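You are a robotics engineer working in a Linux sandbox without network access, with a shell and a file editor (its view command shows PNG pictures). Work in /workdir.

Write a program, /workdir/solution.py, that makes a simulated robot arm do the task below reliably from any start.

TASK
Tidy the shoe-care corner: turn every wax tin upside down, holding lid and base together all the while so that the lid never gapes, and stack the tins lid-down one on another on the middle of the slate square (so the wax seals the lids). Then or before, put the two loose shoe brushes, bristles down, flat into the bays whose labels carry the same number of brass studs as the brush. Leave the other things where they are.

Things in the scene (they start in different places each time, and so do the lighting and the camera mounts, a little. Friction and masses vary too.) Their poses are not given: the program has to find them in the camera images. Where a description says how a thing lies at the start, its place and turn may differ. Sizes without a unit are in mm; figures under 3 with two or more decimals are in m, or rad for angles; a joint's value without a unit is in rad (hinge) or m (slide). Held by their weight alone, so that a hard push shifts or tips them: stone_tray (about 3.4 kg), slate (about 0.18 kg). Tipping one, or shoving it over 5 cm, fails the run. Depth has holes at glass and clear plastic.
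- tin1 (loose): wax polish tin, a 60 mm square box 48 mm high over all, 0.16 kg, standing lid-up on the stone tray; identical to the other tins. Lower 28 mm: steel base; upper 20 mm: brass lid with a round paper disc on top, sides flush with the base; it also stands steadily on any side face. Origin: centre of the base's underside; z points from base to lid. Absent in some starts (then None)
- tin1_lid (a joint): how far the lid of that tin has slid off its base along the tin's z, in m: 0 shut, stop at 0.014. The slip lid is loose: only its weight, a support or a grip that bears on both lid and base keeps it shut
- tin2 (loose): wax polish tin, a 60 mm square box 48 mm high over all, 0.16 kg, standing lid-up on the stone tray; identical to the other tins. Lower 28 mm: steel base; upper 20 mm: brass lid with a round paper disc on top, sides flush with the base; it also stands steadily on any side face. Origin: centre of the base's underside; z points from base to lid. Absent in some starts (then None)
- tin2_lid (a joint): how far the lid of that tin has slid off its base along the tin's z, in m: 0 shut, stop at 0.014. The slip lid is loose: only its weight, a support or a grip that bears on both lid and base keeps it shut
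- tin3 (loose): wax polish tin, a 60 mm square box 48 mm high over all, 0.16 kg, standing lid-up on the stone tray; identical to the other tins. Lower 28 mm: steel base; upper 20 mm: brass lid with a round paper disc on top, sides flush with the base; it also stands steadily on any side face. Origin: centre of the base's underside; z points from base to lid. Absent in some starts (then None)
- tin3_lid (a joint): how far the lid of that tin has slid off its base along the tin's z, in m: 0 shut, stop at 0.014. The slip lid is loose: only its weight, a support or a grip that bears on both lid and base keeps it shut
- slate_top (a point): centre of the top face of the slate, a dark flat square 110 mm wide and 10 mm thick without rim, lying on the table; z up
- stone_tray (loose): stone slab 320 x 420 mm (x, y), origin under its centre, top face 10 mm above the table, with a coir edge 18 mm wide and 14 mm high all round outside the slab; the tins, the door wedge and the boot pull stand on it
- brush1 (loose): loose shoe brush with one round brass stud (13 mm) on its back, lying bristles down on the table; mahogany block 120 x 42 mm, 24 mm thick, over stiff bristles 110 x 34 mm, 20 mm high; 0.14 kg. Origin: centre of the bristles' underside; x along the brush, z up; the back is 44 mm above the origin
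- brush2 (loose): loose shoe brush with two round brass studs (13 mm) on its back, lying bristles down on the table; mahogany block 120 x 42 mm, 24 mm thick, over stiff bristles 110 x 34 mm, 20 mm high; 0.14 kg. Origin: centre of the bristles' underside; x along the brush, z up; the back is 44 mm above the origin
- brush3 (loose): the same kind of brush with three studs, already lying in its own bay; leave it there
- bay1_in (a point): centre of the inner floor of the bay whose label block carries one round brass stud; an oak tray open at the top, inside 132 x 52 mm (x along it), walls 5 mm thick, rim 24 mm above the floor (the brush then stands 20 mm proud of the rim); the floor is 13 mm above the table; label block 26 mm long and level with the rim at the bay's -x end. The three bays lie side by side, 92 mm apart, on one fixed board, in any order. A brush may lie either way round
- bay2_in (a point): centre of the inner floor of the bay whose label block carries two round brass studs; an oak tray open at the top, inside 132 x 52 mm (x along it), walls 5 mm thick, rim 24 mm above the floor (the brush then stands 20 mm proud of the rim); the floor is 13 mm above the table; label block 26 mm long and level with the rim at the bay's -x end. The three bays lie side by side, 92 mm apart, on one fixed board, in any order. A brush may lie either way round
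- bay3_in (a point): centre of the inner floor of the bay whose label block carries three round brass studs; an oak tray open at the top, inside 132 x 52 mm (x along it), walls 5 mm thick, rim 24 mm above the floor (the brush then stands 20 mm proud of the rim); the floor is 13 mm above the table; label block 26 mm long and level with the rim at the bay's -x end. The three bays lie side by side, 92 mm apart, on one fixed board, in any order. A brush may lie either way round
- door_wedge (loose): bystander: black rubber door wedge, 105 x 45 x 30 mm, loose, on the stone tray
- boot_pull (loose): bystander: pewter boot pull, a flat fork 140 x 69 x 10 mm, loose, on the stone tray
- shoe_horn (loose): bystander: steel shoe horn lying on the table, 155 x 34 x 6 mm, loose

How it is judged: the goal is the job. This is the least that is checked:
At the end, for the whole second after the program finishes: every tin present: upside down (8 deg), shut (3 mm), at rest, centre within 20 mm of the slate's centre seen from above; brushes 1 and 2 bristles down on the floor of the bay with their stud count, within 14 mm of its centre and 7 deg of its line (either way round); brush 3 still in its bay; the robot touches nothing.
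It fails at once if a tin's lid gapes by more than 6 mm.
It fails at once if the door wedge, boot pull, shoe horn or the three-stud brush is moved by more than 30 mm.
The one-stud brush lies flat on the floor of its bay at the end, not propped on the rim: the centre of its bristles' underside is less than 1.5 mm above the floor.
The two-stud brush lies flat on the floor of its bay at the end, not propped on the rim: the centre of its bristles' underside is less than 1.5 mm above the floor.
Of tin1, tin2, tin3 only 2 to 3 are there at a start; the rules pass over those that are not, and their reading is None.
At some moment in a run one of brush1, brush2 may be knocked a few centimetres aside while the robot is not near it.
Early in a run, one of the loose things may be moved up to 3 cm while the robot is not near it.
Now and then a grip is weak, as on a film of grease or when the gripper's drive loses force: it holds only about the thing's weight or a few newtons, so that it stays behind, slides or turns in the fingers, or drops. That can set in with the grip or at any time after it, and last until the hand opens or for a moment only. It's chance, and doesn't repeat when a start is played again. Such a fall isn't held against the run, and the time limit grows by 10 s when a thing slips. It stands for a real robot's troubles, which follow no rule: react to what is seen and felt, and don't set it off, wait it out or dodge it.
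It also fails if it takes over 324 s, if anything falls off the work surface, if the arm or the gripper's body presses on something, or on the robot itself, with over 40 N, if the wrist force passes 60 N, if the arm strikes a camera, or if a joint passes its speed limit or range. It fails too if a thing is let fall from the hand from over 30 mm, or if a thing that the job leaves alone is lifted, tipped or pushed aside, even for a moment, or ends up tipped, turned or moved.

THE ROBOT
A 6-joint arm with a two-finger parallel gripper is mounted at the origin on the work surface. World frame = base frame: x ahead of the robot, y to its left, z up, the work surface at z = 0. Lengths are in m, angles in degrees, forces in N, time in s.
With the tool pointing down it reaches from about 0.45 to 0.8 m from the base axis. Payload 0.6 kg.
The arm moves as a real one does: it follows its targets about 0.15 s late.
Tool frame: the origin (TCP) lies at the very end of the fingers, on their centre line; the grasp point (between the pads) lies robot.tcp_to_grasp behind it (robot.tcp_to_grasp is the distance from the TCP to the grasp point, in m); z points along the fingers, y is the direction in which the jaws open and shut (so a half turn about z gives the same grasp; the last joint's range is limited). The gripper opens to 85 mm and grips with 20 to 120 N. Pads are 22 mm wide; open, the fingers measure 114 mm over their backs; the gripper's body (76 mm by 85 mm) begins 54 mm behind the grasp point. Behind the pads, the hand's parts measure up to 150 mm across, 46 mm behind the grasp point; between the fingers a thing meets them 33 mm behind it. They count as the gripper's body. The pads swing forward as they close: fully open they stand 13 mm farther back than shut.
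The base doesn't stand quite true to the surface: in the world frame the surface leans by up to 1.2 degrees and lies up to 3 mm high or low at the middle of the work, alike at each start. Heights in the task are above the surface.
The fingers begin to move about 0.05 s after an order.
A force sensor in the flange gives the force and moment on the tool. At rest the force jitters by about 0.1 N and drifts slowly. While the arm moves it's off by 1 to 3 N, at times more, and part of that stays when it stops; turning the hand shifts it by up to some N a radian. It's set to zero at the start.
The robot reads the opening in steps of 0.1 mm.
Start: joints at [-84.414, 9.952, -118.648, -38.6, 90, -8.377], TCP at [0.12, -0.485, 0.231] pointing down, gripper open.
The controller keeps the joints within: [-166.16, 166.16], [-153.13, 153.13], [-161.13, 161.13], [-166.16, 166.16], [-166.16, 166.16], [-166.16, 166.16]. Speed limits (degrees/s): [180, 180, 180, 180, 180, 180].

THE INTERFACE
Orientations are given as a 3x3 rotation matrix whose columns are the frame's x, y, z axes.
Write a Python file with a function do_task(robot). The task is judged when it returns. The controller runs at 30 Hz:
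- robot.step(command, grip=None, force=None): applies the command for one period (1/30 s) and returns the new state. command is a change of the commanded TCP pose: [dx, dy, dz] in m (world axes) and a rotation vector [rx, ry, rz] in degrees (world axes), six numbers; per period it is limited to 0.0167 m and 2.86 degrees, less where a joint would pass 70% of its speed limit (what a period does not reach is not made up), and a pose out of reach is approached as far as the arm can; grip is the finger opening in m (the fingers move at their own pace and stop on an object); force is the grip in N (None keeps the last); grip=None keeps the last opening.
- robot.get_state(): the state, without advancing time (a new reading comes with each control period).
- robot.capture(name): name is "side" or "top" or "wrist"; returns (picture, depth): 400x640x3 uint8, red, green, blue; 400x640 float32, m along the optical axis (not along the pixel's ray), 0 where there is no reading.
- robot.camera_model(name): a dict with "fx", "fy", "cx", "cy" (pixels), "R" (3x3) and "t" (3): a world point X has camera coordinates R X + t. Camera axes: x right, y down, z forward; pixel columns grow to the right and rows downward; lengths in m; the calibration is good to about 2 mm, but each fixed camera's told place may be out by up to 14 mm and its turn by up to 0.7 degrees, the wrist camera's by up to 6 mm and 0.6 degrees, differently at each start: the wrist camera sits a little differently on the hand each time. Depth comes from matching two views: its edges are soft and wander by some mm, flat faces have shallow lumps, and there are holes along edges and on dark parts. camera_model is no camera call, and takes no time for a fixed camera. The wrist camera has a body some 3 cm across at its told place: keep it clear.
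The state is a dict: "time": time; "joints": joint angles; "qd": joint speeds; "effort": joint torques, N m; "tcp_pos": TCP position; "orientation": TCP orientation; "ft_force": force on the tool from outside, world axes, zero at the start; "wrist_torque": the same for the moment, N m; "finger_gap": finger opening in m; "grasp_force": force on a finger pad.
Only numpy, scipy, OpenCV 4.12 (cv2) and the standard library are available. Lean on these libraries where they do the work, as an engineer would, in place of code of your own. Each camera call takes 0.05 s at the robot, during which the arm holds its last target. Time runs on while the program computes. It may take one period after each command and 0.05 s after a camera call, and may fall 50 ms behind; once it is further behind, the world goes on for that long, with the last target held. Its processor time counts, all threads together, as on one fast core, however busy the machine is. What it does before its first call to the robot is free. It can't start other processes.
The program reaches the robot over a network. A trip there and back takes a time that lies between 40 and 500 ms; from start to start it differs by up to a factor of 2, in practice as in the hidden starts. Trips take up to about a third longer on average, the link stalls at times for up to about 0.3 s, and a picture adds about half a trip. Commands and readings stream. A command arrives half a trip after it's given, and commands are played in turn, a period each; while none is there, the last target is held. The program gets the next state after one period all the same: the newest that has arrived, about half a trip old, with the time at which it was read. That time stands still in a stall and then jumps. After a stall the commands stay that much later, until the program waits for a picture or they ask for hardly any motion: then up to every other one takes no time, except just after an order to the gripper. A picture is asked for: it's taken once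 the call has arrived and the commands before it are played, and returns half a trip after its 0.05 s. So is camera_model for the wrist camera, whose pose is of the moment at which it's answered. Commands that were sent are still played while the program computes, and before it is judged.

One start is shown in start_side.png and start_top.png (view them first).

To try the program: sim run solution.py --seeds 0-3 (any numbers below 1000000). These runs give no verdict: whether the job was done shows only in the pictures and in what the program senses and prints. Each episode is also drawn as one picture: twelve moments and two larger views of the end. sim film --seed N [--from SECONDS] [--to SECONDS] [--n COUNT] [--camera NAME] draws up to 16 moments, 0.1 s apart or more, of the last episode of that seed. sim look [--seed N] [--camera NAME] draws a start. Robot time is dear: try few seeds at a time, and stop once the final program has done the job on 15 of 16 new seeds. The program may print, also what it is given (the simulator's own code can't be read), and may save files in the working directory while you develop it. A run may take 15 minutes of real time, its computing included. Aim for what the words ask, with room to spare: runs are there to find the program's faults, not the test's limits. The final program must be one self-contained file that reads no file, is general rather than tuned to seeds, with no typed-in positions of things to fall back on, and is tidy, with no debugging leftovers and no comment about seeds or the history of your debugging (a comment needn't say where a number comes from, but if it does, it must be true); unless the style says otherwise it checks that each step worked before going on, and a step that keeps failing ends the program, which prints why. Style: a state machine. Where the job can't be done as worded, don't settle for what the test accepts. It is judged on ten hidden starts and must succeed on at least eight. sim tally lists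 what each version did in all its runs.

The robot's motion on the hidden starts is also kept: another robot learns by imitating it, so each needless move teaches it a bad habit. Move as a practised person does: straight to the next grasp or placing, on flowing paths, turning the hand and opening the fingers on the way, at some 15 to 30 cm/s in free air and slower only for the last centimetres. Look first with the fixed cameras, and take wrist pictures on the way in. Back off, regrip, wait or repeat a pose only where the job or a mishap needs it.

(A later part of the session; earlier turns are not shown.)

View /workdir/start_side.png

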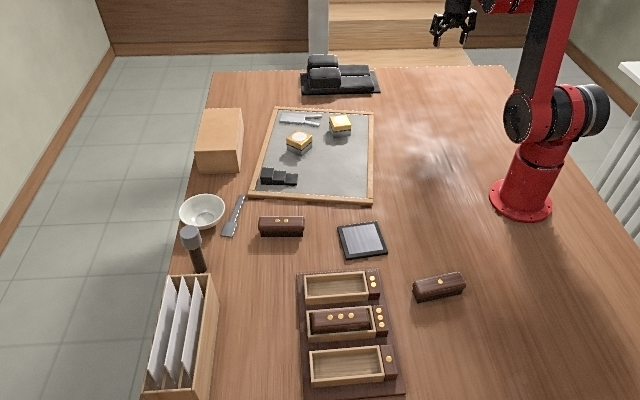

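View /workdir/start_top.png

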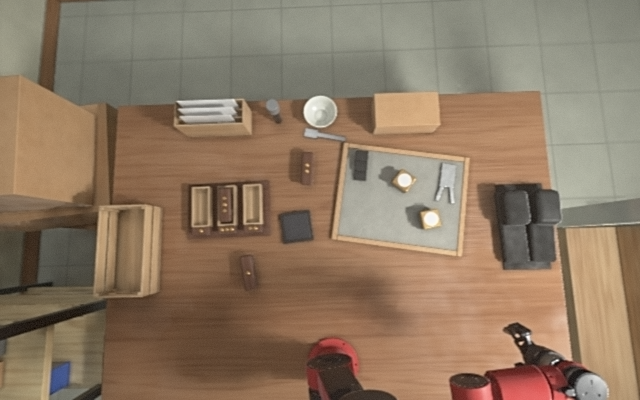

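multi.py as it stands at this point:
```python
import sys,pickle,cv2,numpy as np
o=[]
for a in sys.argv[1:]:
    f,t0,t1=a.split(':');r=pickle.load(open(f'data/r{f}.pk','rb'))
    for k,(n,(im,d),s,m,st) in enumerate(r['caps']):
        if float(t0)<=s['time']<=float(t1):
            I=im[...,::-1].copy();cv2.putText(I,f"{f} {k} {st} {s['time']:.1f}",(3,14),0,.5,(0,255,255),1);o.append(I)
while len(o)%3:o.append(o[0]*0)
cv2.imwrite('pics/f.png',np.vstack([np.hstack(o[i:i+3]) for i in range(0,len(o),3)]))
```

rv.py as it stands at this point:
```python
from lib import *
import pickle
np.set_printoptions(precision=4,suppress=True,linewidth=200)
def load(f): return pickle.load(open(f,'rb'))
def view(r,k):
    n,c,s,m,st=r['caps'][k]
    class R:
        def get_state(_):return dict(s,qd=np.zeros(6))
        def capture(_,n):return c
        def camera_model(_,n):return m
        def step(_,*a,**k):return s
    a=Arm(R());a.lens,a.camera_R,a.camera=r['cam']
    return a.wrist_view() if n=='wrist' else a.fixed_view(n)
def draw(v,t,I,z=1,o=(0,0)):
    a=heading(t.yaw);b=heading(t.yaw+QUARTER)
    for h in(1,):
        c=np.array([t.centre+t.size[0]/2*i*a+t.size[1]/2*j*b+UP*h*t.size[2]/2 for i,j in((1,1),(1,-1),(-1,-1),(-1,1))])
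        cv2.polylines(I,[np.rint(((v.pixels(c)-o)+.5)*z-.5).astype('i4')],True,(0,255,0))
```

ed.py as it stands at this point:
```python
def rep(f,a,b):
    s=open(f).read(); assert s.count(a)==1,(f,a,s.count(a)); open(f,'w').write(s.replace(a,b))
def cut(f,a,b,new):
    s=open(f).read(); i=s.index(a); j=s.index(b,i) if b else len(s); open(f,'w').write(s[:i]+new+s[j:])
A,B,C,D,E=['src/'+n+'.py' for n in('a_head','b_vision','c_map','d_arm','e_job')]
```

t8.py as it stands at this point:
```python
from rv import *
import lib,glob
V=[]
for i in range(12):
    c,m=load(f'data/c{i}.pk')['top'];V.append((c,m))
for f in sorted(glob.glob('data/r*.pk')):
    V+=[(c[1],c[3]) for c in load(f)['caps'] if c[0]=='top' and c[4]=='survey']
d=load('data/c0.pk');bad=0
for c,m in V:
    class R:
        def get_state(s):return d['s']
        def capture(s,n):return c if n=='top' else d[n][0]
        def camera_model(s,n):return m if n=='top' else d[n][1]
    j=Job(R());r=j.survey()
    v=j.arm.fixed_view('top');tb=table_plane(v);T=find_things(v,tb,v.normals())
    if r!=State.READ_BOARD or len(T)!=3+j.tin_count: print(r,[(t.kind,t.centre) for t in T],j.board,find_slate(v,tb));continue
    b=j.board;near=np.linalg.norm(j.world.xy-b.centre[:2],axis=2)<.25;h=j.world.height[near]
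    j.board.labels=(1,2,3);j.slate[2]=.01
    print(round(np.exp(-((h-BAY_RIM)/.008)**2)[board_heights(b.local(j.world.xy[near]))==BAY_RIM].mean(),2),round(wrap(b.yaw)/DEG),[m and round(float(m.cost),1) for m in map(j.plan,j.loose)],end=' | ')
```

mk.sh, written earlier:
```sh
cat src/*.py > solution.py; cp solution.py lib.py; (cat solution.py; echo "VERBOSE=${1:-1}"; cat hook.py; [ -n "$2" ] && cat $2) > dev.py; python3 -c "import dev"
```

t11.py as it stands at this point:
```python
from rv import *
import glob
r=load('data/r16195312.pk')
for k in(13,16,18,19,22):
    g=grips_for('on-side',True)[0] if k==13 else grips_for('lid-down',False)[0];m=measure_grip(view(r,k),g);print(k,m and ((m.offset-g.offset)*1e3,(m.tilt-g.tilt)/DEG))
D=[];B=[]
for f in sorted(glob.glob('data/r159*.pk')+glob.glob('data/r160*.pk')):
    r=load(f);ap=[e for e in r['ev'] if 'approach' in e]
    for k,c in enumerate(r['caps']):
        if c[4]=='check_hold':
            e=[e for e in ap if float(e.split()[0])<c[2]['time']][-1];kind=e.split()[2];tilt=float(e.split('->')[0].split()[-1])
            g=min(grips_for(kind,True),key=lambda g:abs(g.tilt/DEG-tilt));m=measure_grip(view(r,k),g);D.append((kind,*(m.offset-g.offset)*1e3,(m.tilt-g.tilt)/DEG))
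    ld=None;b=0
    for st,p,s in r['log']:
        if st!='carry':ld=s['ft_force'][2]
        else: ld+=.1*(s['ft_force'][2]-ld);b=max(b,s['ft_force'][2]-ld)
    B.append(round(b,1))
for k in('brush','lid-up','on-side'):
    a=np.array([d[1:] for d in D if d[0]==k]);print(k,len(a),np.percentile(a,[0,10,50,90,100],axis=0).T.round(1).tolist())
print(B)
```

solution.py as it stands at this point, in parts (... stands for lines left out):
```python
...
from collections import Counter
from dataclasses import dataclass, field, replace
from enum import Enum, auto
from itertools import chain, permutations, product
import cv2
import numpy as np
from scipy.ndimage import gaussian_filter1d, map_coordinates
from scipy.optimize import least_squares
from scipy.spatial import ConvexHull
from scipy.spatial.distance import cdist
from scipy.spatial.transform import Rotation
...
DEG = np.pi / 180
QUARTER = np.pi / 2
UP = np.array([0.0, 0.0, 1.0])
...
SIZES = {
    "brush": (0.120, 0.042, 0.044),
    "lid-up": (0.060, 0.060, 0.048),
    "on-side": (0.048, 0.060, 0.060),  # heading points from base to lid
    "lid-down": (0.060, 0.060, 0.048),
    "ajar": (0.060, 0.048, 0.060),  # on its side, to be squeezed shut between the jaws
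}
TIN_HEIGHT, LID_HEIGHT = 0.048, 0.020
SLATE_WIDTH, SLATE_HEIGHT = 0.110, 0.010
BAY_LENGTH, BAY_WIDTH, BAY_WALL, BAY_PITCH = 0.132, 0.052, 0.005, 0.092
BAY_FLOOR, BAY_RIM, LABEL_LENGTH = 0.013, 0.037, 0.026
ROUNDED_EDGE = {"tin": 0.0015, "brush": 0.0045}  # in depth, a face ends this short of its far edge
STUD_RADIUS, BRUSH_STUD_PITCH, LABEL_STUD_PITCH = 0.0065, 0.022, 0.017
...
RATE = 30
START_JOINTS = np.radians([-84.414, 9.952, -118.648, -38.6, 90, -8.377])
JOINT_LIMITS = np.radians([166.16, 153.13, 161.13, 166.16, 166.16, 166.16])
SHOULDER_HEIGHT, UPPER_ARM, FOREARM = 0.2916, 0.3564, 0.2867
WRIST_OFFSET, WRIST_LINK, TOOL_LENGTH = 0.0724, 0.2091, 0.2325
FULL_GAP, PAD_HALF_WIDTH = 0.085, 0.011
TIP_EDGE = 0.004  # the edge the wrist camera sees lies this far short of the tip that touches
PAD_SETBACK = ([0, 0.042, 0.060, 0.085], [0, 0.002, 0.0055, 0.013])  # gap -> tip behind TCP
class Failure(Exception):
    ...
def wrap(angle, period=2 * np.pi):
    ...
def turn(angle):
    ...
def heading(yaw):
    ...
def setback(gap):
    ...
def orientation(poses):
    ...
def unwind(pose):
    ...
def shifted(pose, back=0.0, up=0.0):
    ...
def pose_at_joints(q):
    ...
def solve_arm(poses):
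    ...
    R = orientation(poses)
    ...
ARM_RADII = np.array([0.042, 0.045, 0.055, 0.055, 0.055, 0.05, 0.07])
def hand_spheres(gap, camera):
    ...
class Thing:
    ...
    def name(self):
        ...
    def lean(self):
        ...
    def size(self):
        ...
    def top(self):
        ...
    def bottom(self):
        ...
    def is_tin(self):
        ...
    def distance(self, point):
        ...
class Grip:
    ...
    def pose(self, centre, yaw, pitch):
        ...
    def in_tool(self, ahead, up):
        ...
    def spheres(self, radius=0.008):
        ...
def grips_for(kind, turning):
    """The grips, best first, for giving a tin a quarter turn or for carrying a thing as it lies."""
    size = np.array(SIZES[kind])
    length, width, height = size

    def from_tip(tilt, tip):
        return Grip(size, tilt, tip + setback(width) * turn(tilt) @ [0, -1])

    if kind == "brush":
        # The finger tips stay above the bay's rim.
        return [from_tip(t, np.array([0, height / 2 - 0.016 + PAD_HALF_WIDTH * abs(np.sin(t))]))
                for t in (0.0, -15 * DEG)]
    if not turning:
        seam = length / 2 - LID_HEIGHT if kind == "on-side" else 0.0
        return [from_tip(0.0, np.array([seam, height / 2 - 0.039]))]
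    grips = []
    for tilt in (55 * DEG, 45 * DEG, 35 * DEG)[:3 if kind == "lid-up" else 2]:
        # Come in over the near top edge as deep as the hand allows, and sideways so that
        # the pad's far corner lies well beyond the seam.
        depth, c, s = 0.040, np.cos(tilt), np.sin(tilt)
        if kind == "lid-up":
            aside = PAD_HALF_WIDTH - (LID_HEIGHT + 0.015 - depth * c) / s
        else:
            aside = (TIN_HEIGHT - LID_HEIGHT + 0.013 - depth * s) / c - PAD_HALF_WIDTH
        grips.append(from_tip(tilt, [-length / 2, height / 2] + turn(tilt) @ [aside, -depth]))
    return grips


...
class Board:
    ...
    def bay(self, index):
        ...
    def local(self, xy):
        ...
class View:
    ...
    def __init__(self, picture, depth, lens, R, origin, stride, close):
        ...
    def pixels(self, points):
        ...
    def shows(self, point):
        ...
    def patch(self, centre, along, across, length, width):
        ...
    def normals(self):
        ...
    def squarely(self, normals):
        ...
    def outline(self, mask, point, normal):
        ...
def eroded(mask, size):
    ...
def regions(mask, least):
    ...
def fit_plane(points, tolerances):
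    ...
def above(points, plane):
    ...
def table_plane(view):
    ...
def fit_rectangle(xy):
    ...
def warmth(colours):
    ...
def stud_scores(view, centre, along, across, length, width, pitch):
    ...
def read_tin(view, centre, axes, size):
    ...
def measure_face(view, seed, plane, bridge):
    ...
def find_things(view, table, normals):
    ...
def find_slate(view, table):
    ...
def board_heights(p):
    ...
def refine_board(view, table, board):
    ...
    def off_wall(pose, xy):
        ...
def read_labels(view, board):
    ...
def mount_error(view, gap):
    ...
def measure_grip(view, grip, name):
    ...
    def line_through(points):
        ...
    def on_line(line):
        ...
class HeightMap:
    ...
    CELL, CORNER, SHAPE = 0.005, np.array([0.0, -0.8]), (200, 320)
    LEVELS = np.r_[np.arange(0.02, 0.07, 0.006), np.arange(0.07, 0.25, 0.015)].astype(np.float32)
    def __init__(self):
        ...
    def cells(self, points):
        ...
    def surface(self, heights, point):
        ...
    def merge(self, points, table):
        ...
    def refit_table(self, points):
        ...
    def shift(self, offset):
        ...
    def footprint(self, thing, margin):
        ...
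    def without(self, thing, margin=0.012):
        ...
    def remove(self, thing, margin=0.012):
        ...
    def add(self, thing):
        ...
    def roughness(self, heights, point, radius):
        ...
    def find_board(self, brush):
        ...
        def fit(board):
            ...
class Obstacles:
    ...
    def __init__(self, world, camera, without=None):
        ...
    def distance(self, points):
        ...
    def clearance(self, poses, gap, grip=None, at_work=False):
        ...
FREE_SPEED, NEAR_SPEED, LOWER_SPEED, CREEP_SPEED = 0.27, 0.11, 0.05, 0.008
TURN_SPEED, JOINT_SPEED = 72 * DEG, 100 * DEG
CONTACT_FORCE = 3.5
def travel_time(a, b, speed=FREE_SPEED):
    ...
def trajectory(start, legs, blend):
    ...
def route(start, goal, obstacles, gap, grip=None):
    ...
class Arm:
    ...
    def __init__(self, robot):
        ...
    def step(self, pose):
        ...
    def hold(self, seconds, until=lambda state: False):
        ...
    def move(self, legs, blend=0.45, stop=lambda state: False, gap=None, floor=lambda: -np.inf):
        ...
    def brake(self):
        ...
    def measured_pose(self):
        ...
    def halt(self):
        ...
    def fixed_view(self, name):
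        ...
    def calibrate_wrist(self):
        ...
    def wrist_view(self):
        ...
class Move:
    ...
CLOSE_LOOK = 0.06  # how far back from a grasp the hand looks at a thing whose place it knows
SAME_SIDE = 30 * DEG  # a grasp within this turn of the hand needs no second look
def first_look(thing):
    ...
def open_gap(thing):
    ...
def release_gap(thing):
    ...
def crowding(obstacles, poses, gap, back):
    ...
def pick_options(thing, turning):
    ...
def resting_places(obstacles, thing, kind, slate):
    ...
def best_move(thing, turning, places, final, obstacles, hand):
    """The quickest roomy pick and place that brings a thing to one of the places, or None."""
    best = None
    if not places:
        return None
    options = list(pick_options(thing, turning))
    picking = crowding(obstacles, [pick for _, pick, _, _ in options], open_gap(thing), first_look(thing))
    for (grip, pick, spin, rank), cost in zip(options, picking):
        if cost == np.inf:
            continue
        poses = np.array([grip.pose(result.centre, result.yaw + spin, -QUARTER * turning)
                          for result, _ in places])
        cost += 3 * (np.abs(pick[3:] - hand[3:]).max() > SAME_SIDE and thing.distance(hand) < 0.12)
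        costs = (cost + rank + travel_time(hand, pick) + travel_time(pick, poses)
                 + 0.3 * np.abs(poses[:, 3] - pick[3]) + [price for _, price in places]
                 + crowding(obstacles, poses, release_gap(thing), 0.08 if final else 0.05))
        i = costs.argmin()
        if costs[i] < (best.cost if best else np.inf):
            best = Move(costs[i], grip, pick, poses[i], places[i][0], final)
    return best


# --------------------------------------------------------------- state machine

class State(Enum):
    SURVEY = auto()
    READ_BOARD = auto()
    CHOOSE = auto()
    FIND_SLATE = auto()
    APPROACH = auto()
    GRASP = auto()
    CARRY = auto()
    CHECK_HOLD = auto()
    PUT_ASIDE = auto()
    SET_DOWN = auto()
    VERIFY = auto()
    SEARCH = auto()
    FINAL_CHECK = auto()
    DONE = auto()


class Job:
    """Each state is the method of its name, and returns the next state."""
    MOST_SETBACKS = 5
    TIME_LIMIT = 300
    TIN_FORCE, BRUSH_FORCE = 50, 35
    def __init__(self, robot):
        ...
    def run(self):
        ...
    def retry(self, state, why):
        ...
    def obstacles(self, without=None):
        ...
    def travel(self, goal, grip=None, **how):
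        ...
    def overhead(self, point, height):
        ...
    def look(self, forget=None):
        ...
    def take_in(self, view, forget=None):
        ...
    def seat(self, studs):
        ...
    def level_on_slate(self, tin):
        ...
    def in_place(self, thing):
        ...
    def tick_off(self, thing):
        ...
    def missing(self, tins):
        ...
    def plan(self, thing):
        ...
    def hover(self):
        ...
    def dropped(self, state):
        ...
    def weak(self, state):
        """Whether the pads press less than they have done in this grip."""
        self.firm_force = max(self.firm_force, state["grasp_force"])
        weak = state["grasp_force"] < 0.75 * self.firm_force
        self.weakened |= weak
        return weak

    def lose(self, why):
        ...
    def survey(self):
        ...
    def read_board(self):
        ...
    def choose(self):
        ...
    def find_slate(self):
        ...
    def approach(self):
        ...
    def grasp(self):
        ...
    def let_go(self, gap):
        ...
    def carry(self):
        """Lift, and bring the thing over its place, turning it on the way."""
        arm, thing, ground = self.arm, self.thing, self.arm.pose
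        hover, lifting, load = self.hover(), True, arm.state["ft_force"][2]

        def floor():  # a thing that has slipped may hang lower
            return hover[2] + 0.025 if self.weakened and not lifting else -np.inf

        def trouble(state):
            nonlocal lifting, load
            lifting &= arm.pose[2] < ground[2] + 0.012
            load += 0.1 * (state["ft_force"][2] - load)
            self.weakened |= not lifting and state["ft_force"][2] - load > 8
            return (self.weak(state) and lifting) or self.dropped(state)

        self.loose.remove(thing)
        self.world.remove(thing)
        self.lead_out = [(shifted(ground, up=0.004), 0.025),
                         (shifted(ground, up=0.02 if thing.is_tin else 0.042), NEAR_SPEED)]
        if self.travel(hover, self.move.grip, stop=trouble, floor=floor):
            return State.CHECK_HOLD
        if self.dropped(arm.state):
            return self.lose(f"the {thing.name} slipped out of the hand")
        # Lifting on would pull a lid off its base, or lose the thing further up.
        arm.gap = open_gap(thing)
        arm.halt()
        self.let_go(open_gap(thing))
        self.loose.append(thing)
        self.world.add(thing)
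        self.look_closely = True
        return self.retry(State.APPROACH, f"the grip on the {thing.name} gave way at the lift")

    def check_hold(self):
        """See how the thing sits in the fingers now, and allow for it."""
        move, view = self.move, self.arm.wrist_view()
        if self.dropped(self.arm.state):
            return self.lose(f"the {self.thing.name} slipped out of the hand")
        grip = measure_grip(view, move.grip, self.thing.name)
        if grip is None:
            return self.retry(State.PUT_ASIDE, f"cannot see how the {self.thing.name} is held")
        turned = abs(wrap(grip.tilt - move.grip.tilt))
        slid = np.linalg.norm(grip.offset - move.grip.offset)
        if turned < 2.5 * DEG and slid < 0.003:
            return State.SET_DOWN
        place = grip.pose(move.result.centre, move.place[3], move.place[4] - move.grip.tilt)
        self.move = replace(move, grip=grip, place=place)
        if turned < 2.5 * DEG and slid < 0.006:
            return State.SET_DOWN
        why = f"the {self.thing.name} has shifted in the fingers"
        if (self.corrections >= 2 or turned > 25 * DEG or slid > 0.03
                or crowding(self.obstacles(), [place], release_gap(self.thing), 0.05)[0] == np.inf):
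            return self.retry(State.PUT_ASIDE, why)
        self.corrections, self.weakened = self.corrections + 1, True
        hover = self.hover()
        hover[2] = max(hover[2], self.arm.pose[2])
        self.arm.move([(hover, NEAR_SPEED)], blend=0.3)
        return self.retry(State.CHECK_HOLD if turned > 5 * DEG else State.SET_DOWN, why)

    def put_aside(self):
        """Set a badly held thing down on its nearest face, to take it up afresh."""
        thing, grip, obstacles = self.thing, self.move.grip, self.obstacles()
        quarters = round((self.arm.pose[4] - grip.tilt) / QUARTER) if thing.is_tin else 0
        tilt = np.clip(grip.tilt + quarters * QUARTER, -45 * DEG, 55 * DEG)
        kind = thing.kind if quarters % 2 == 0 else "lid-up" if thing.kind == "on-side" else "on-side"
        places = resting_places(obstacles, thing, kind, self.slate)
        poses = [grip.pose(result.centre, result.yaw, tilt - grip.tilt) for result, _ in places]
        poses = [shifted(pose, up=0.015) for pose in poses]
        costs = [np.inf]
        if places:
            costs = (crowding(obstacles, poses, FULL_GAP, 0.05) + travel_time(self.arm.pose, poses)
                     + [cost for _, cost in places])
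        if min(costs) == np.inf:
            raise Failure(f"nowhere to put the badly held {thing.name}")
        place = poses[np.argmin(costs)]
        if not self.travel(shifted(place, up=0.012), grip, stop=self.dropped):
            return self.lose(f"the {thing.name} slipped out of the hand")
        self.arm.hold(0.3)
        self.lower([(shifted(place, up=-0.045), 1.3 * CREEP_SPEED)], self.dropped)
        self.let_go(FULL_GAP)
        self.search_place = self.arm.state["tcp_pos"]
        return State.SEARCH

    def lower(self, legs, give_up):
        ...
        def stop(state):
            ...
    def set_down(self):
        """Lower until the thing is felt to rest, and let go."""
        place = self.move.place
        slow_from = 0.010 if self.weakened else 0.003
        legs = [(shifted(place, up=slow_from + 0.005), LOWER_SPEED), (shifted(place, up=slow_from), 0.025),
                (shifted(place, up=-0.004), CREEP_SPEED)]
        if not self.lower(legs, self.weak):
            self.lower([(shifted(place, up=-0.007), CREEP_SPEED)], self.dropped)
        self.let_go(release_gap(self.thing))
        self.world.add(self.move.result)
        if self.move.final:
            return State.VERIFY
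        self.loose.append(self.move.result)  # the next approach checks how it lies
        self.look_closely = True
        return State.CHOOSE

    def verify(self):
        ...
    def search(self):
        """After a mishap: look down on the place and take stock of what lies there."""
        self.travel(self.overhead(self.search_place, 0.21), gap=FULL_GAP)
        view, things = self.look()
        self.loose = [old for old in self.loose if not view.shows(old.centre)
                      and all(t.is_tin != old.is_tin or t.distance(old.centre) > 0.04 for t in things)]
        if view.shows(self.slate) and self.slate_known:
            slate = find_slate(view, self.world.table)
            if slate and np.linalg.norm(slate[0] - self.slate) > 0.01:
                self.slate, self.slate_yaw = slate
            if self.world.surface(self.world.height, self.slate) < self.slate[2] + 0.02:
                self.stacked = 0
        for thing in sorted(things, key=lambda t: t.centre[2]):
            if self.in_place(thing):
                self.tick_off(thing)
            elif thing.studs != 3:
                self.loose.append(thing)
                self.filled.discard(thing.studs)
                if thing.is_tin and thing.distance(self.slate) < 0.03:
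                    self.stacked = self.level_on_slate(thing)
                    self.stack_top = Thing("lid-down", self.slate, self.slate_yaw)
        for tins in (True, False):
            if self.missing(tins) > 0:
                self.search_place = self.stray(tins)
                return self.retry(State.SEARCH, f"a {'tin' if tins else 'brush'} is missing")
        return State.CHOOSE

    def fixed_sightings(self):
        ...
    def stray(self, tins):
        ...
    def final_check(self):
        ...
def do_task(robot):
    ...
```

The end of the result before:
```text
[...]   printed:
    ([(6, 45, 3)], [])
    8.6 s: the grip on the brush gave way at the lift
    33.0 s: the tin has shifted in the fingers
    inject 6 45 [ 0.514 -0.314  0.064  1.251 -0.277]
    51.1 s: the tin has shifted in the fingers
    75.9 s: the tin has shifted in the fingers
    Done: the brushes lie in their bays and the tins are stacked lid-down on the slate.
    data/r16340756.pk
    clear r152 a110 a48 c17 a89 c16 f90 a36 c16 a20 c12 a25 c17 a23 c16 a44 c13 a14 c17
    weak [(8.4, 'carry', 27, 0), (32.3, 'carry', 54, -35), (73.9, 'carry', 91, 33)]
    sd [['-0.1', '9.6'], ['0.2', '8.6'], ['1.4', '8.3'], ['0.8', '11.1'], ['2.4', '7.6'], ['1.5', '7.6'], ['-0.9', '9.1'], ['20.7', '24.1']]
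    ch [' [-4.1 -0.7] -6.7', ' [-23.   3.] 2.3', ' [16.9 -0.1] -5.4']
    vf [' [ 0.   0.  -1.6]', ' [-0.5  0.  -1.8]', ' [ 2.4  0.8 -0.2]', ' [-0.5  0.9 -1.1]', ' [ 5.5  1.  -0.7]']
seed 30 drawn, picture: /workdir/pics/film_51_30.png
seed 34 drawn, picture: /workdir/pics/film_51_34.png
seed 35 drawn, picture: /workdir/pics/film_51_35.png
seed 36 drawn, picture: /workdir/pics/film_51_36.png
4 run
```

```bash
cd /workdir; python3 multi.py 16340756:32.5:36 16340756:75:80 16314666:19:24; python3 - <<'E'
from rv import *
r=load('data/r16340756.pk')
for st,p,s in r['log']:
    if 73.75<s['time']<74.3 or 32.2<s['time']<32.6: print(st,round(s['time'],2),(s['tcp_pos']*1000).round(1),round(p[4]*57.3),round(s['finger_gap']*1e3,1),round(s['grasp_force']),s['ft_force'].round(1))
k=[k for k,c in enumerate(r['caps']) if c[4]=='check_hold' and c[2]['time']>75][0];v=view(r,k)
m=v.valid&(abs(v.in_tool[...,1])<.01)&(v.in_tool[...,2]<.08)
print((np.array([np.median(a[b],0)[[0,2]] for a,b in zip(v.in_tool[::-1],m[::-1]) if b.sum()>5])[::2]*1e3).round().astype(int).tolist())
E
```

View /workdir/pics/f.png

```text
carry 32.22 [ 499.5 -126.    59.7] -34 59.3 58 [-0.9  5.9 -2. ]
carry 32.24 [ 499.5 -126.    58.9] -34 59.3 58 [-0.9  5.3 -2.2]
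carry 32.28 [ 499.5 -126.    57.6] -35 59.3 58 [-0.6  4.5 -2. ]
carry 32.32 [ 499.5 -126.    56.5] -35 59.7 25 [-0.3  3.5 -2.3]
carry 32.35 [ 499.5 -126.    55.7] -35 59.9 15 [-0.7  4.4 -2.4]
check_hold 32.38 [ 499.3 -125.8   54.7] -35 59.2 63 [-1.6  3.9 -3.1]
check_hold 32.42 [ 499.2 -125.8   54. ] -35 59.2 63 [-1.2  4.3 -3.9]
check_hold 32.45 [ 499.2 -125.9   53.7] -35 59.2 63 [-1.1  3.7 -2.7]
carry 73.77 [ 648.8 -205.9   62.7] 44 59.3 62 [2.6 3.  1.5]
carry 73.8 [ 647.3 -202.4   65.3] 42 59.3 62 [1.8 3.9 1.1]
carry 73.84 [ 645.1 -196.4   68.6] 39 59.3 62 [1.6 3.5 0.8]
carry 73.88 [ 643.1 -190.5   71.3] 37 59.3 62 [3.1 3.4 0.7]
carry 73.91 [ 640.8 -183.8   73.9] 35 59.5 47 [2.5 4.6 0.7]
carry 73.93 [ 639.  -178.3   75.9] 33 59.5 44 [2.7 4.2 0.5]
carry 73.97 [ 636.4 -170.6   78.5] 30 59.5 43 [3.1 5.6 2.2]
carry 74.01 [ 633.1 -160.6   82. ] 28 59.5 43 [2.9 5.9 2.3]
carry 74.04 [ 630.2 -152.5   84.7] 26 59.5 43 [2.8 5.8 1.1]
carry 74.08 [ 627.2 -144.3   87.1] 23 59.5 43 [1.4 6.2 1.9]
carry 74.11 [ 624.1 -136.1   89.4] 21 59.5 43 [1.8 5.8 1.6]
carry 74.13 [ 621.6 -129.9   91.2] 19 59.5 42 [0.9 5.4 0.2]
carry 74.17 [ 617.6 -119.6   94.4] 17 59.5 42 [1.  4.7 0.6]
carry 74.21 [ 614.4 -111.5   97.3] 14 59.5 42 [1.3 5.1 1.2]
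carry 74.24 [ 611.2 -103.3  100.3] 12 59.5 42 [1.5 3.8 1.2]
carry 74.28 [608.  -95.2 103.3] 10 59.5 42 [2.3 6.  2. ]
[[-32, -22], [-25, -27], [-20, -31], [-14, -36], [-9, -40], [-6, -42], [-5, -41], [-4, -41], [-3, -40], [-3, -39], [-2, -39], [-1, -38], [0, -37], [0, -36], [1, -35], [2, -34], [3, -33], [3, -33], [4, -32], [5, -31], [6, -30], [6, -29], [7, -28], [8, -27], [9, -26], [10, -25], [10, -24], [11, -22], [-6, 9], [-5, 11], [-2, 8], [1, 6], [4, 4], [7, 1], [10, -1], [13, -3], [15, -6], [18, -8], [20, -9], [21, -9], [23, -8], [24, -7], [25, -6], [25, -5], [27, -4], [28, -3], [28, -1], [30, 0], [31, 1], [31, 3], [29, 14], [20, 47], [22, 46], [24, 44], [27, 43], [29, 41], [31, 39], [34, 37], [36, 36], [38, 35], [40, 33], [42, 32], [44, 30], [46, 29], [48, 28], [49, 28], [51, 28], [52, 30], [53, 31], [55, 34], [56, 35], [57, 36], [59, 39], [60, 41], [61, 43], [63, 45], [64, 47], [66, 50], [67, 51], [69, 53], [70, 55], [72, 57], [73, 59], [75, 62], [76, 66], [78, 69], [80, 71], [81, 73], [83, 76], [85, 78]]
```

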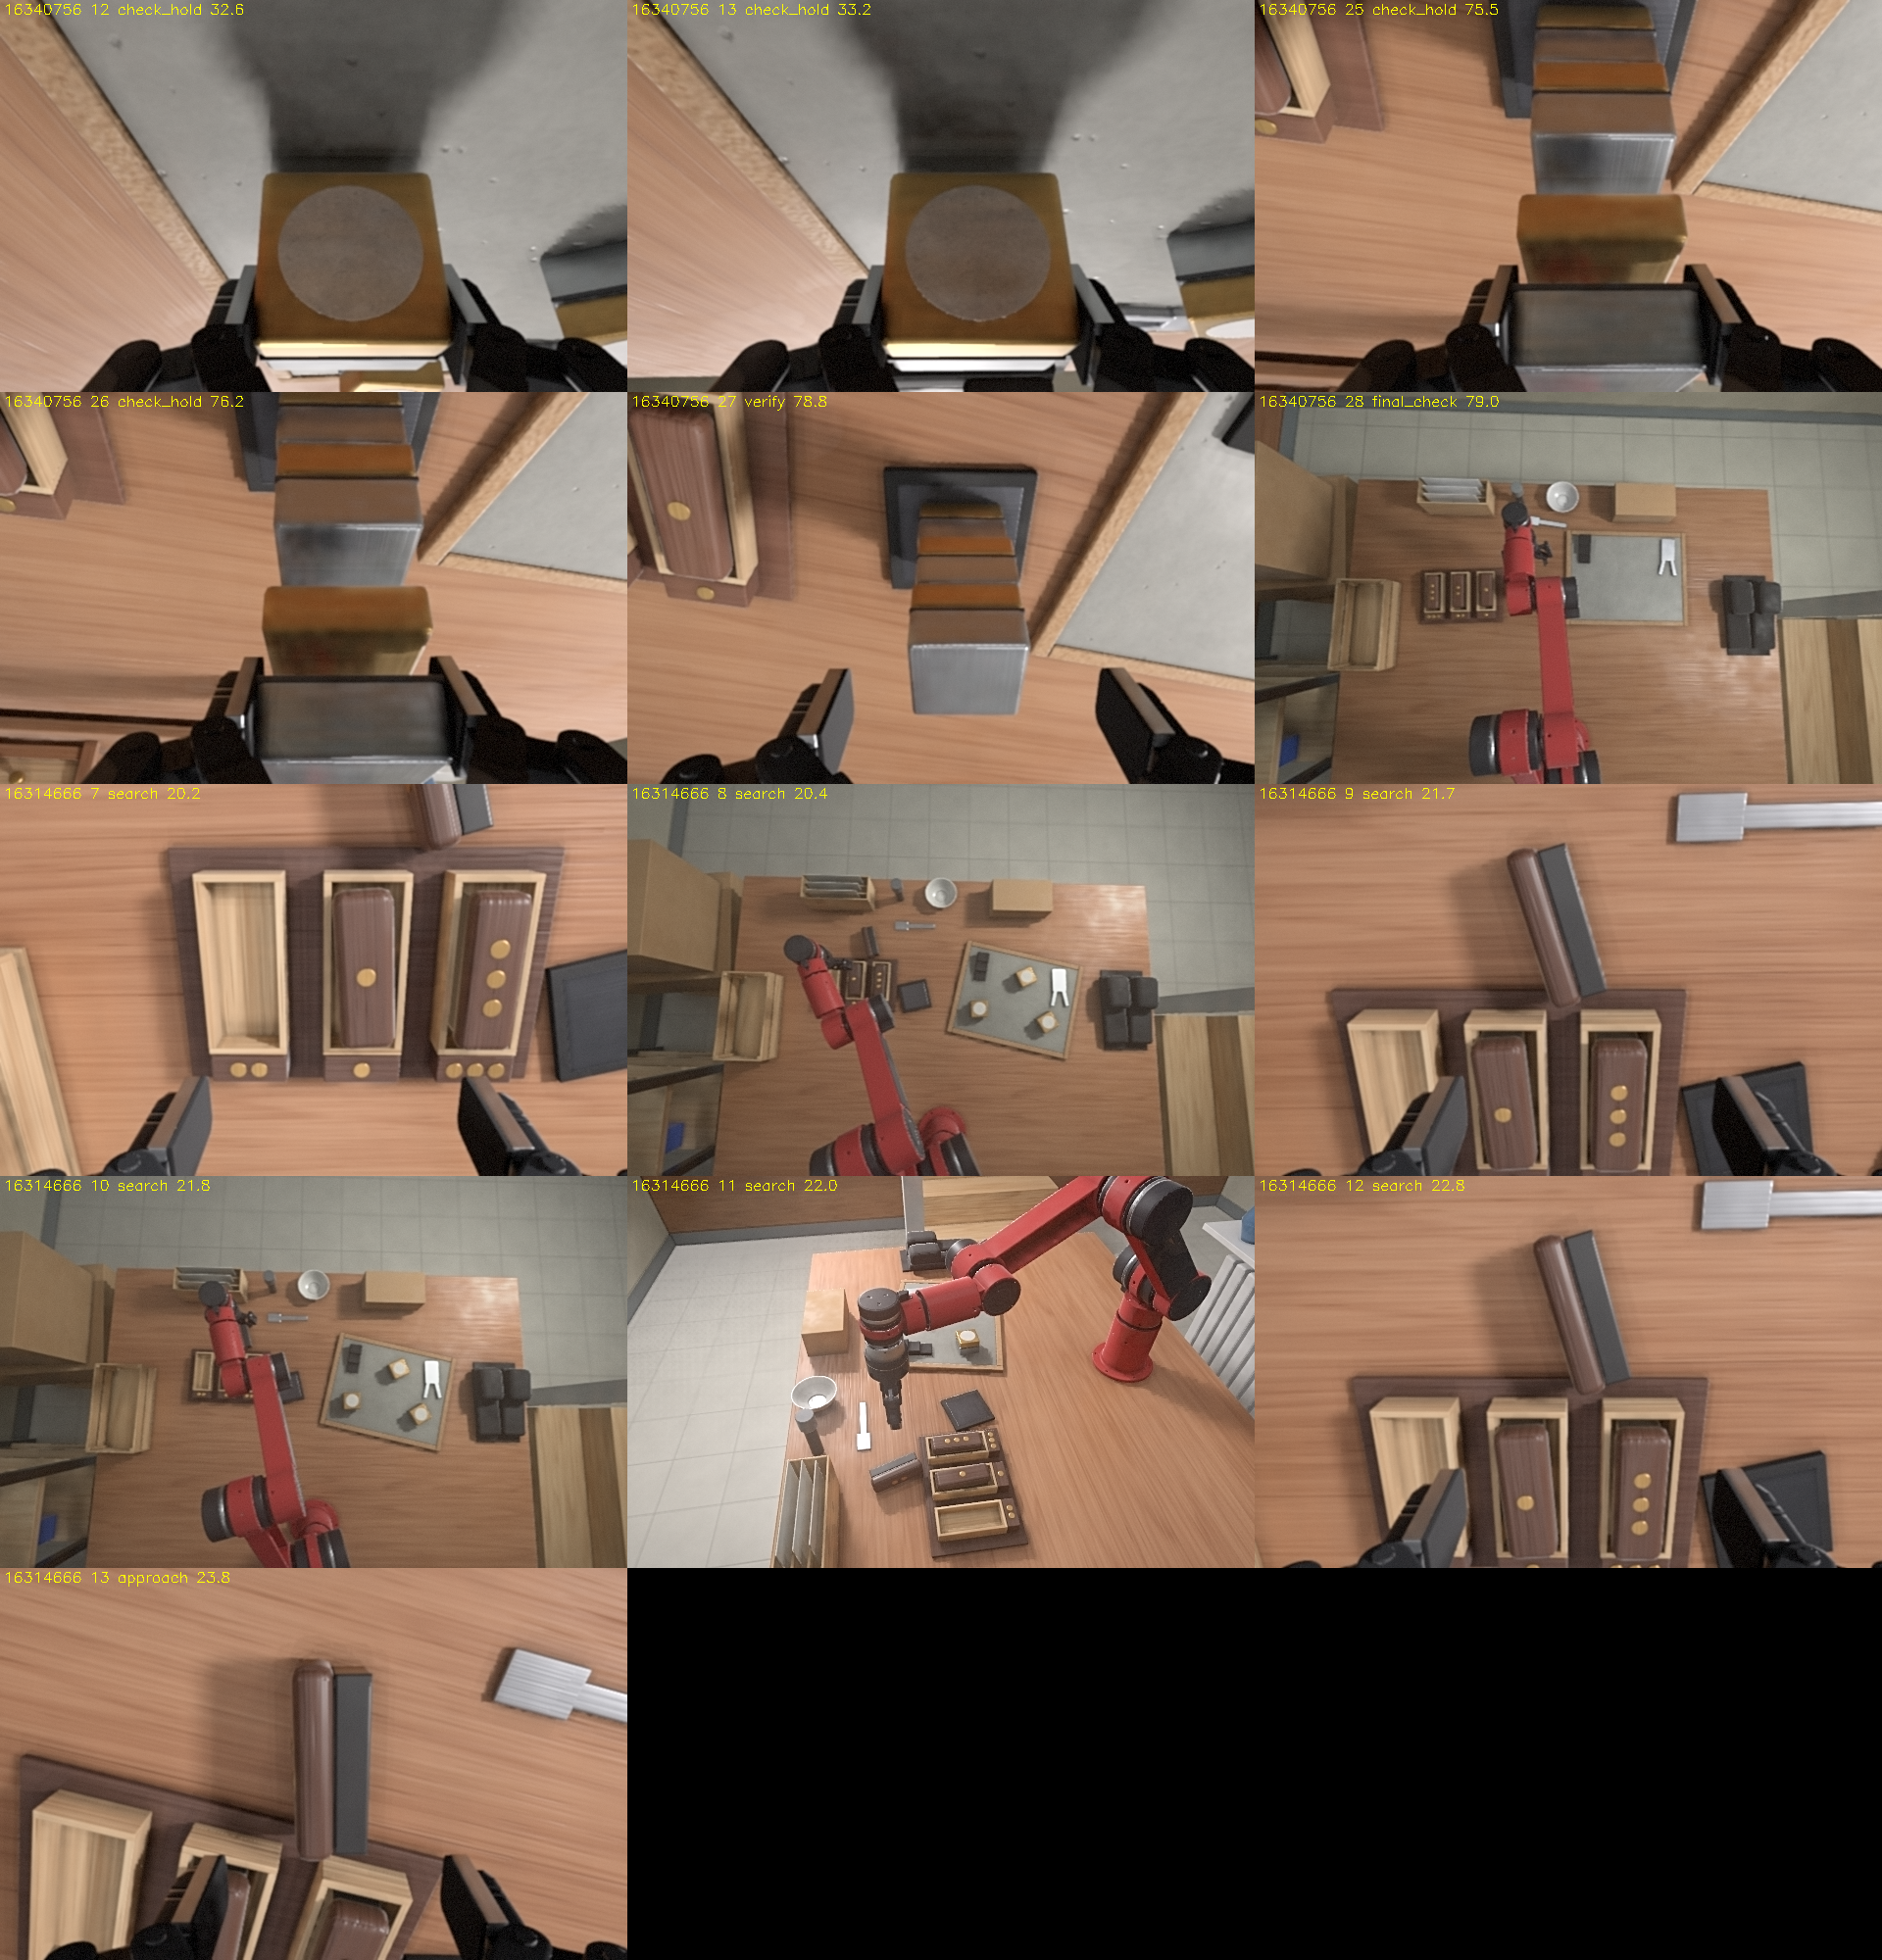

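```bash
cd /workdir; cat > p13.py <<'E'
from ed import *
rep(A,"""        # Come in over the near top edge as deep as the hand allows, and sideways so that
        # the pad's far corner lies well beyond the seam.
""","""        # Come in over the near top edge as deep as the hand allows, and shift sideways
        # until the pads reach well across the seam, onto the half that hangs lowest.
""")
rep(A,'LID_HEIGHT + 0.015 -','LID_HEIGHT + 0.021 -');rep(A,'LID_HEIGHT + 0.013 -','LID_HEIGHT + 0.016 -')
rep(E,'''        weak = state["grasp_force"] < 0.75 * self.firm_force
        self.weakened |= weak
        return weak
''','''        weak = state["grasp_force"] < 0.85 * self.firm_force
        if weak:
            self.weakened, self.arm.force = True, self.FULL_FORCE
        return weak
''')
rep(E,'"""Whether the pads press less than they have done in this grip."""','"""Whether the pads press less than they have done in this grip; if so, squeeze harder."""')
rep(E,'TIN_FORCE, BRUSH_FORCE = 50, 35','TIN_FORCE, BRUSH_FORCE, FULL_FORCE = 45, 35, 120')
rep(E,'''            return (self.weak(state) and lifting) or self.dropped(state)
''','''            lid_near_level = thing.kind == "on-side" and ground[4] - 45 * DEG < arm.pose[4] < ground[4]
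            return (self.weak(state) and (lifting or lid_near_level)) or self.dropped(state)
''')
rep(E,'''        # Lifting on would pull''','''        if not lifting:  # turning on would let the lid slide off
            arm.brake()
            return self.retry(State.PUT_ASIDE, "the grip on the tin weakened as it began to turn")
        # Lifting on would pull''')
rep(E,'''        quarters = round((self.arm.pose[4] - grip.tilt) / QUARTER) if thing.is_tin else 0
''','''        turned = self.arm.pose[4] - grip.tilt + 10 * DEG  # when in doubt, turn back
        quarters = round(turned / QUARTER) if thing.is_tin else 0
''')
rep(E,'''        self.move = replace(move, grip=grip, place=place)
''','''        place[2] = max(place[2], move.place[2] - 0.002)  # never count on more room below
        self.move = replace(move, grip=grip, place=place)
''')
rep(E,'''        if not self.lower(legs, self.weak):
            self.lower([(shifted(place, up=-0.007), CREEP_SPEED)], self.dropped)
''','''        was_weak = self.weakened
        if not self.lower(legs, lambda state: self.weak(state) and not was_weak):
            self.lower([(shifted(place, up=-0.015), CREEP_SPEED)], self.dropped)
''')
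rep(E,'''f"a {'tin' if tins else 'brush'} is missing"''','''"cannot find a tin" if tins else
                                  "cannot find a brush, or it is not bristles down"''')
E
python3 p13.py; sh mk.sh 0; python3 t8.py | tr '|' '\n' | cut -c1-50 | paste -sd' ' | cut -c1-1800; python3 - <<'E'
from rv import *
import glob
R=[]
for f in sorted(glob.glob('data/r159*.pk')+glob.glob('data/r160*.pk')):
    m=0;lo=1
    for st,p,s in load(f)['log']:
        if st=='grasp' and m: R.append(lo);m=0;lo=1
        if st in('carry','check_hold'): m=max(m,s['grasp_force']);lo=min(lo,s['grasp_force']/m)
print(np.sort(R)[:20].round(2))
E
sim run dev.py --seeds 40-47 | grep -vE "drawn|printed|  vf"
```

```text
0.44 -2 [4.2, 4.1, 4.5, 3.4]   0.42 -1 [4.0, 3.8, 3.4, 3.6, 3.4]   0.45 3 [3.8, 4.2, 3.5, 3.6, 2.6]   0.47 -4 [4.4, 4.0, 3.2, 3.7]   0.45 1 [3.9, 3.9, 3.6, 3.4]   0.43 -2 [3.8, 3.8, 4.3, 3.4]   0.45 -2 [4.1, 4.0, 3.2, 5.1, 3.7]   0.48 -4 [3.5, 4.6, 3.9, 3.3, 3.8]   0.46 -2 [3.8, 3.8, 4.6, 3.5]   0.46 -2 [4.0, 3.7, 4.5, 3.4, 3.1]   0.44 -3 [3.5, 4.2, 4.3, 3.2]   0.44 -3 [4.1, 3.9, 4.5, 3.8, 3.8]   0.44 -2 [4.4, 4.0, 3.2, 3.8]   0.48 -5 [3.8, 3.8, 4.3, 3.4]   0.49 5 [3.8, 3.9, 4.2, 3.9]   0.46 -3 [3.8, 4.0, 3.6, 3.3, 3.4]   0.44 -2 [3.8, 4.0, 3.4, 3.3, 3.1]   0.48 -1 [3.9, 4.2, 3.8, 3.2, 3.2]   0.41 -1 [3.8, 3.8, 4.6, 3.3]   0.45 -1 [3.7, 4.0, 4.6, 3.6, 3.1]   0.47 -2 [3.5, 4.6, 3.4, 3.3, 3.8]   State.READ_BOARD [('brush', array([0.6584, 0.0669 0.44 -2 [3.8, 4.0, 5.9, 3.3, 3.6]   0.42 0 [3.4, 4.3, 4.4, 3.2]   0.44 -2 [3.4, 4.1, 4.4, 3.2]   0.46 -4 [3.9, 4.1, 5.3, 4.1, 3.3]   0.5 3 [3.9, 3.8, 4.6, 3.7, 3.9]   0.44 -2 [3.8, 4.0, 5.9, 3.3, 3.6]   0.45 -1 [3.7, 4.0, 4.6, 3.6, 3.1]   State.READ_BOARD [('brush', array([0.8195, 0.4415 0.43 2 [4.0, 3.7, 3.9, 5.4]   0.46 5 [3.8, 3.8, 3.6, 3.8]   0.43 4 [3.6, 4.2, 4.6, 3.1]   0.39 4 [3.8, 3.8, 3.7, 3.9, 4.4]   0.43 -4 [4.0, 3.8, 4.5, 3.4, 2.9]   0.41 -4 [4.1, 4.1, 3.5, 3.2, 2.9]   0.46 -2 [3.8, 3.9, 3.2, 3.2]   0.37 -4 [3.9, 4.3, 3.6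, 3.5, 4.6]   State.READ_BOARD [('brush', array([0.829 , 0.392  0.5 2 [4.0, 3.9, 4.1, 3.8]   0.46 -3 [4.0, 3.7, 4.4, 3.2]   0.48 3 [3.5, 3.9, 3.6, 5.3, 3.9]   0.45 0 [4.2, 4.1, 4.1, 3.2, 2.6]   0.45 -2 [3.7, 3.6, 4.2, 3.1]   0.41 -1 [3.4, 4.9, 3.2, 3.9, 4.3]   0.45 2 [4.3, 3.9, 4.6, 4.3, 3.4]   0.43 2 [3.8, 3.8, 3.6, 4.1, 3.8]   State.READ_BOARD [('brush', array([0.6535, 0.0136 0.45 -2 [3.7, 3.6, 4.2, 3.1]   0.47 0 [4.1, 4.2, 5.1, 3.4, 3.3]   0.47 1 [4.2, 3.8, 3.3, 3.1, 3.4]   
[0.   0.   0.   0.   0.95 0.95 0.96 0.96 0.96 0.96 0.98 0.98 0.98 0.98 0.98 0.98 0.98 0.99 0.99 0.99]
seed 40: ran (57.47 s, 0.79 s of it while the program computed)
  peaks (forces smoothed over 0.04 s; joint_speed as a share of its limit): {'wrist_N': 9.8, 'joint_speed': 0.56}
    Done: the brushes lie in their bays and the tins are stacked lid-down on the slate.
    data/r16492942.pk
    clear r144 a108 c9 a88 c14 f102 a32 c15 a20 c15 a46 c17 a19 c16
    weak []
    sd [['0.1', '9.6'], ['0.3', '10.6'], ['3.6', '10.6'], ['1.6', '12.1'], ['-0.3', '11.1'], ['1.', '9.2']]
    ch []
seed 41: ran (69.28 s, 0.84 s of it while the program computed)
  peaks (forces smoothed over 0.04 s; joint_speed as a share of its limit): {'wrist_N': 12.3, 'joint_speed': 0.55}
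    27.8 s: the grip on the tin gave way at the lift
    53.7 s: the grip on the tin weakened as it began to turn
    Done: the brushes lie in their bays and the tins are stacked lid-down on the slate.
    data/r16500950.pk
    clear r149 a110 c9 a86 c16 f94 a67 a67 a67 a21 c14 a22 c16 a24 c16 a22 c18 p0 s70 a64 c13
    weak [(27.6, 'carry', 23, 55), (53.6, 'carry', 75, 48)]
    sd [['1.', '4.5'], ['-0.7', '7.3'], ['4.4', '12.3'], ['1.6', '13.5'], ['2.7', '8.0'], ['1.7', '12.3']]
    ch []
seed 42: ran (72.89 s, 1.12 s of it while the program computed)
  peaks (forces smoothed over 0.04 s; joint_speed as a share of its limit): {'wrist_N': 8.5, 'joint_speed': 0.57}
    Done: the brushes lie in their bays and the tins are stacked lid-down on the slate.
    data/r16499073.pk
    clear r150 a109 c14 a88 c14 f101 a29 c16 a22 c18 a26 c14 a21 c12 a58 c13 a22 c18
    weak []
    sd [['0.6', '7.8'], ['-0.1', '8.0'], ['0.7', '7.6'], ['1.3', '11.8'], ['2.7', '8.5'], ['1.6', '9.0'], ['-1.8', '6.9'], ['-0.1', '8.9']]
    ch []
seed 43: ran (57.13 s, 0.92 s of it while the program computed)
  peaks (forces smoothed over 0.04 s; joint_speed as a share of its limit): {'wrist_N': 10.22, 'joint_speed': 0.57}
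    Done: the brushes lie in their bays and the tins are stacked lid-down on the slate.
    data/r16493407.pk
    clear r150 a112 c12 a91 c13 f98 a29 c17 a20 c19 a29 c15 a20 c10
    weak []
    sd [['-0.4', '8.0'], ['-0.9', '9.1'], ['1.4', '7.5'], ['1.4', '12.5'], ['2.7', '10.0'], ['1.3', '9.7']]
    ch []
seed 44: ran (71.35 s, 1.08 s of it while the program computed)
  peaks (forces smoothed over 0.04 s; joint_speed as a share of its limit): {'wrist_N': 10.28, 'joint_speed': 0.56}
    Done: the brushes lie in their bays and the tins are stacked lid-down on the slate.
    data/r16559697.pk
    clear r149 a113 c8 a88 c15 f99 a37 c18 a23 c19 a33 c17 a17 c12 a31 c17 a21 c18
    weak []
    sd [['0.4', '4.3'], ['-0.8', '8.0'], ['3.1', '7.9'], ['2.3', '11.0'], ['2.5', '10.1'], ['2.6', '9.9'], ['2.9', '8.4'], ['2.', '9.8']]
    ch []
seed 45: ran (59.06 s, 0.74 s of it while the program computed)
  peaks (forces smoothed over 0.04 s; joint_speed as a share of its limit): {'wrist_N': 13.6, 'joint_speed': 0.56}
    Done: the brushes lie in their bays and the tins are stacked lid-down on the slate.
    data/r16545790.pk
    clear r148 a106 c8 a92 c18 f93 a40 c16 a21 c15 a57 c17 a19 c16
    weak [(17.3, 'carry', 108, 0)]
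    sd [['-1.1', '8.9'], ['0.5', '7.3'], ['2.9', '10.1'], ['1.3', '16.5'], ['-0.3', '11.3'], ['0.4', '9.7']]
    ch [' [1.  4.4] -0.3']
seed 46: ran (75.82 s, 1.07 s of it while the program computed)
  peaks (forces smoothed over 0.04 s; joint_speed as a share of its limit): {'wrist_N': 8.59, 'joint_speed': 0.55}
    26.6 s: the grip on the tin gave way at the lift
    46.7 s: the tin has shifted in the fingers
    Done: the brushes lie in their bays and the tins are stacked lid-down on the slate.
    data/r16563418.pk
    clear r150 a105 c14 a94 c10 f90 a40 a22 c15 a20 c16 a34 c17 a22 c17 a53 c17 a17 c19
    weak [(26.4, 'carry', 27, 55), (46.1, 'carry', 60, -35)]
    sd [['0.1', '3.8'], ['-0.5', '9.9'], ['-0.8', '7.3'], ['-0.5', '10.8'], ['-1.9', '9.8'], ['-0.8', '9.0'], ['-2.4', '5.0'], ['-0.3', '7.8']]
    ch [' [-5.3  0.9] -5.6']
seed 47: ran (58.45 s, 0.82 s of it while the program computed)
  peaks (forces smoothed over 0.04 s; joint_speed as a share of its limit): {'wrist_N': 7.58, 'joint_speed': 0.54}
    42.4 s: the grip on the tin gave way at the lift
    Done: the brushes lie in their bays and the tins are stacked lid-down on the slate.
    data/r16556223.pk
    clear r152 a107 c14 a93 c20 f92 a68 c16 a20 c17 a72 a22 c16 a20 c16
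    weak [(42.3, 'carry', 26, 55)]
    sd [['-2.', '7.3'], ['0.2', '7.5'], ['0.4', '8.8'], ['1.2', '9.0'], ['1.4', '9.7'], ['0.', '7.8']]
    ch []
8 run
```

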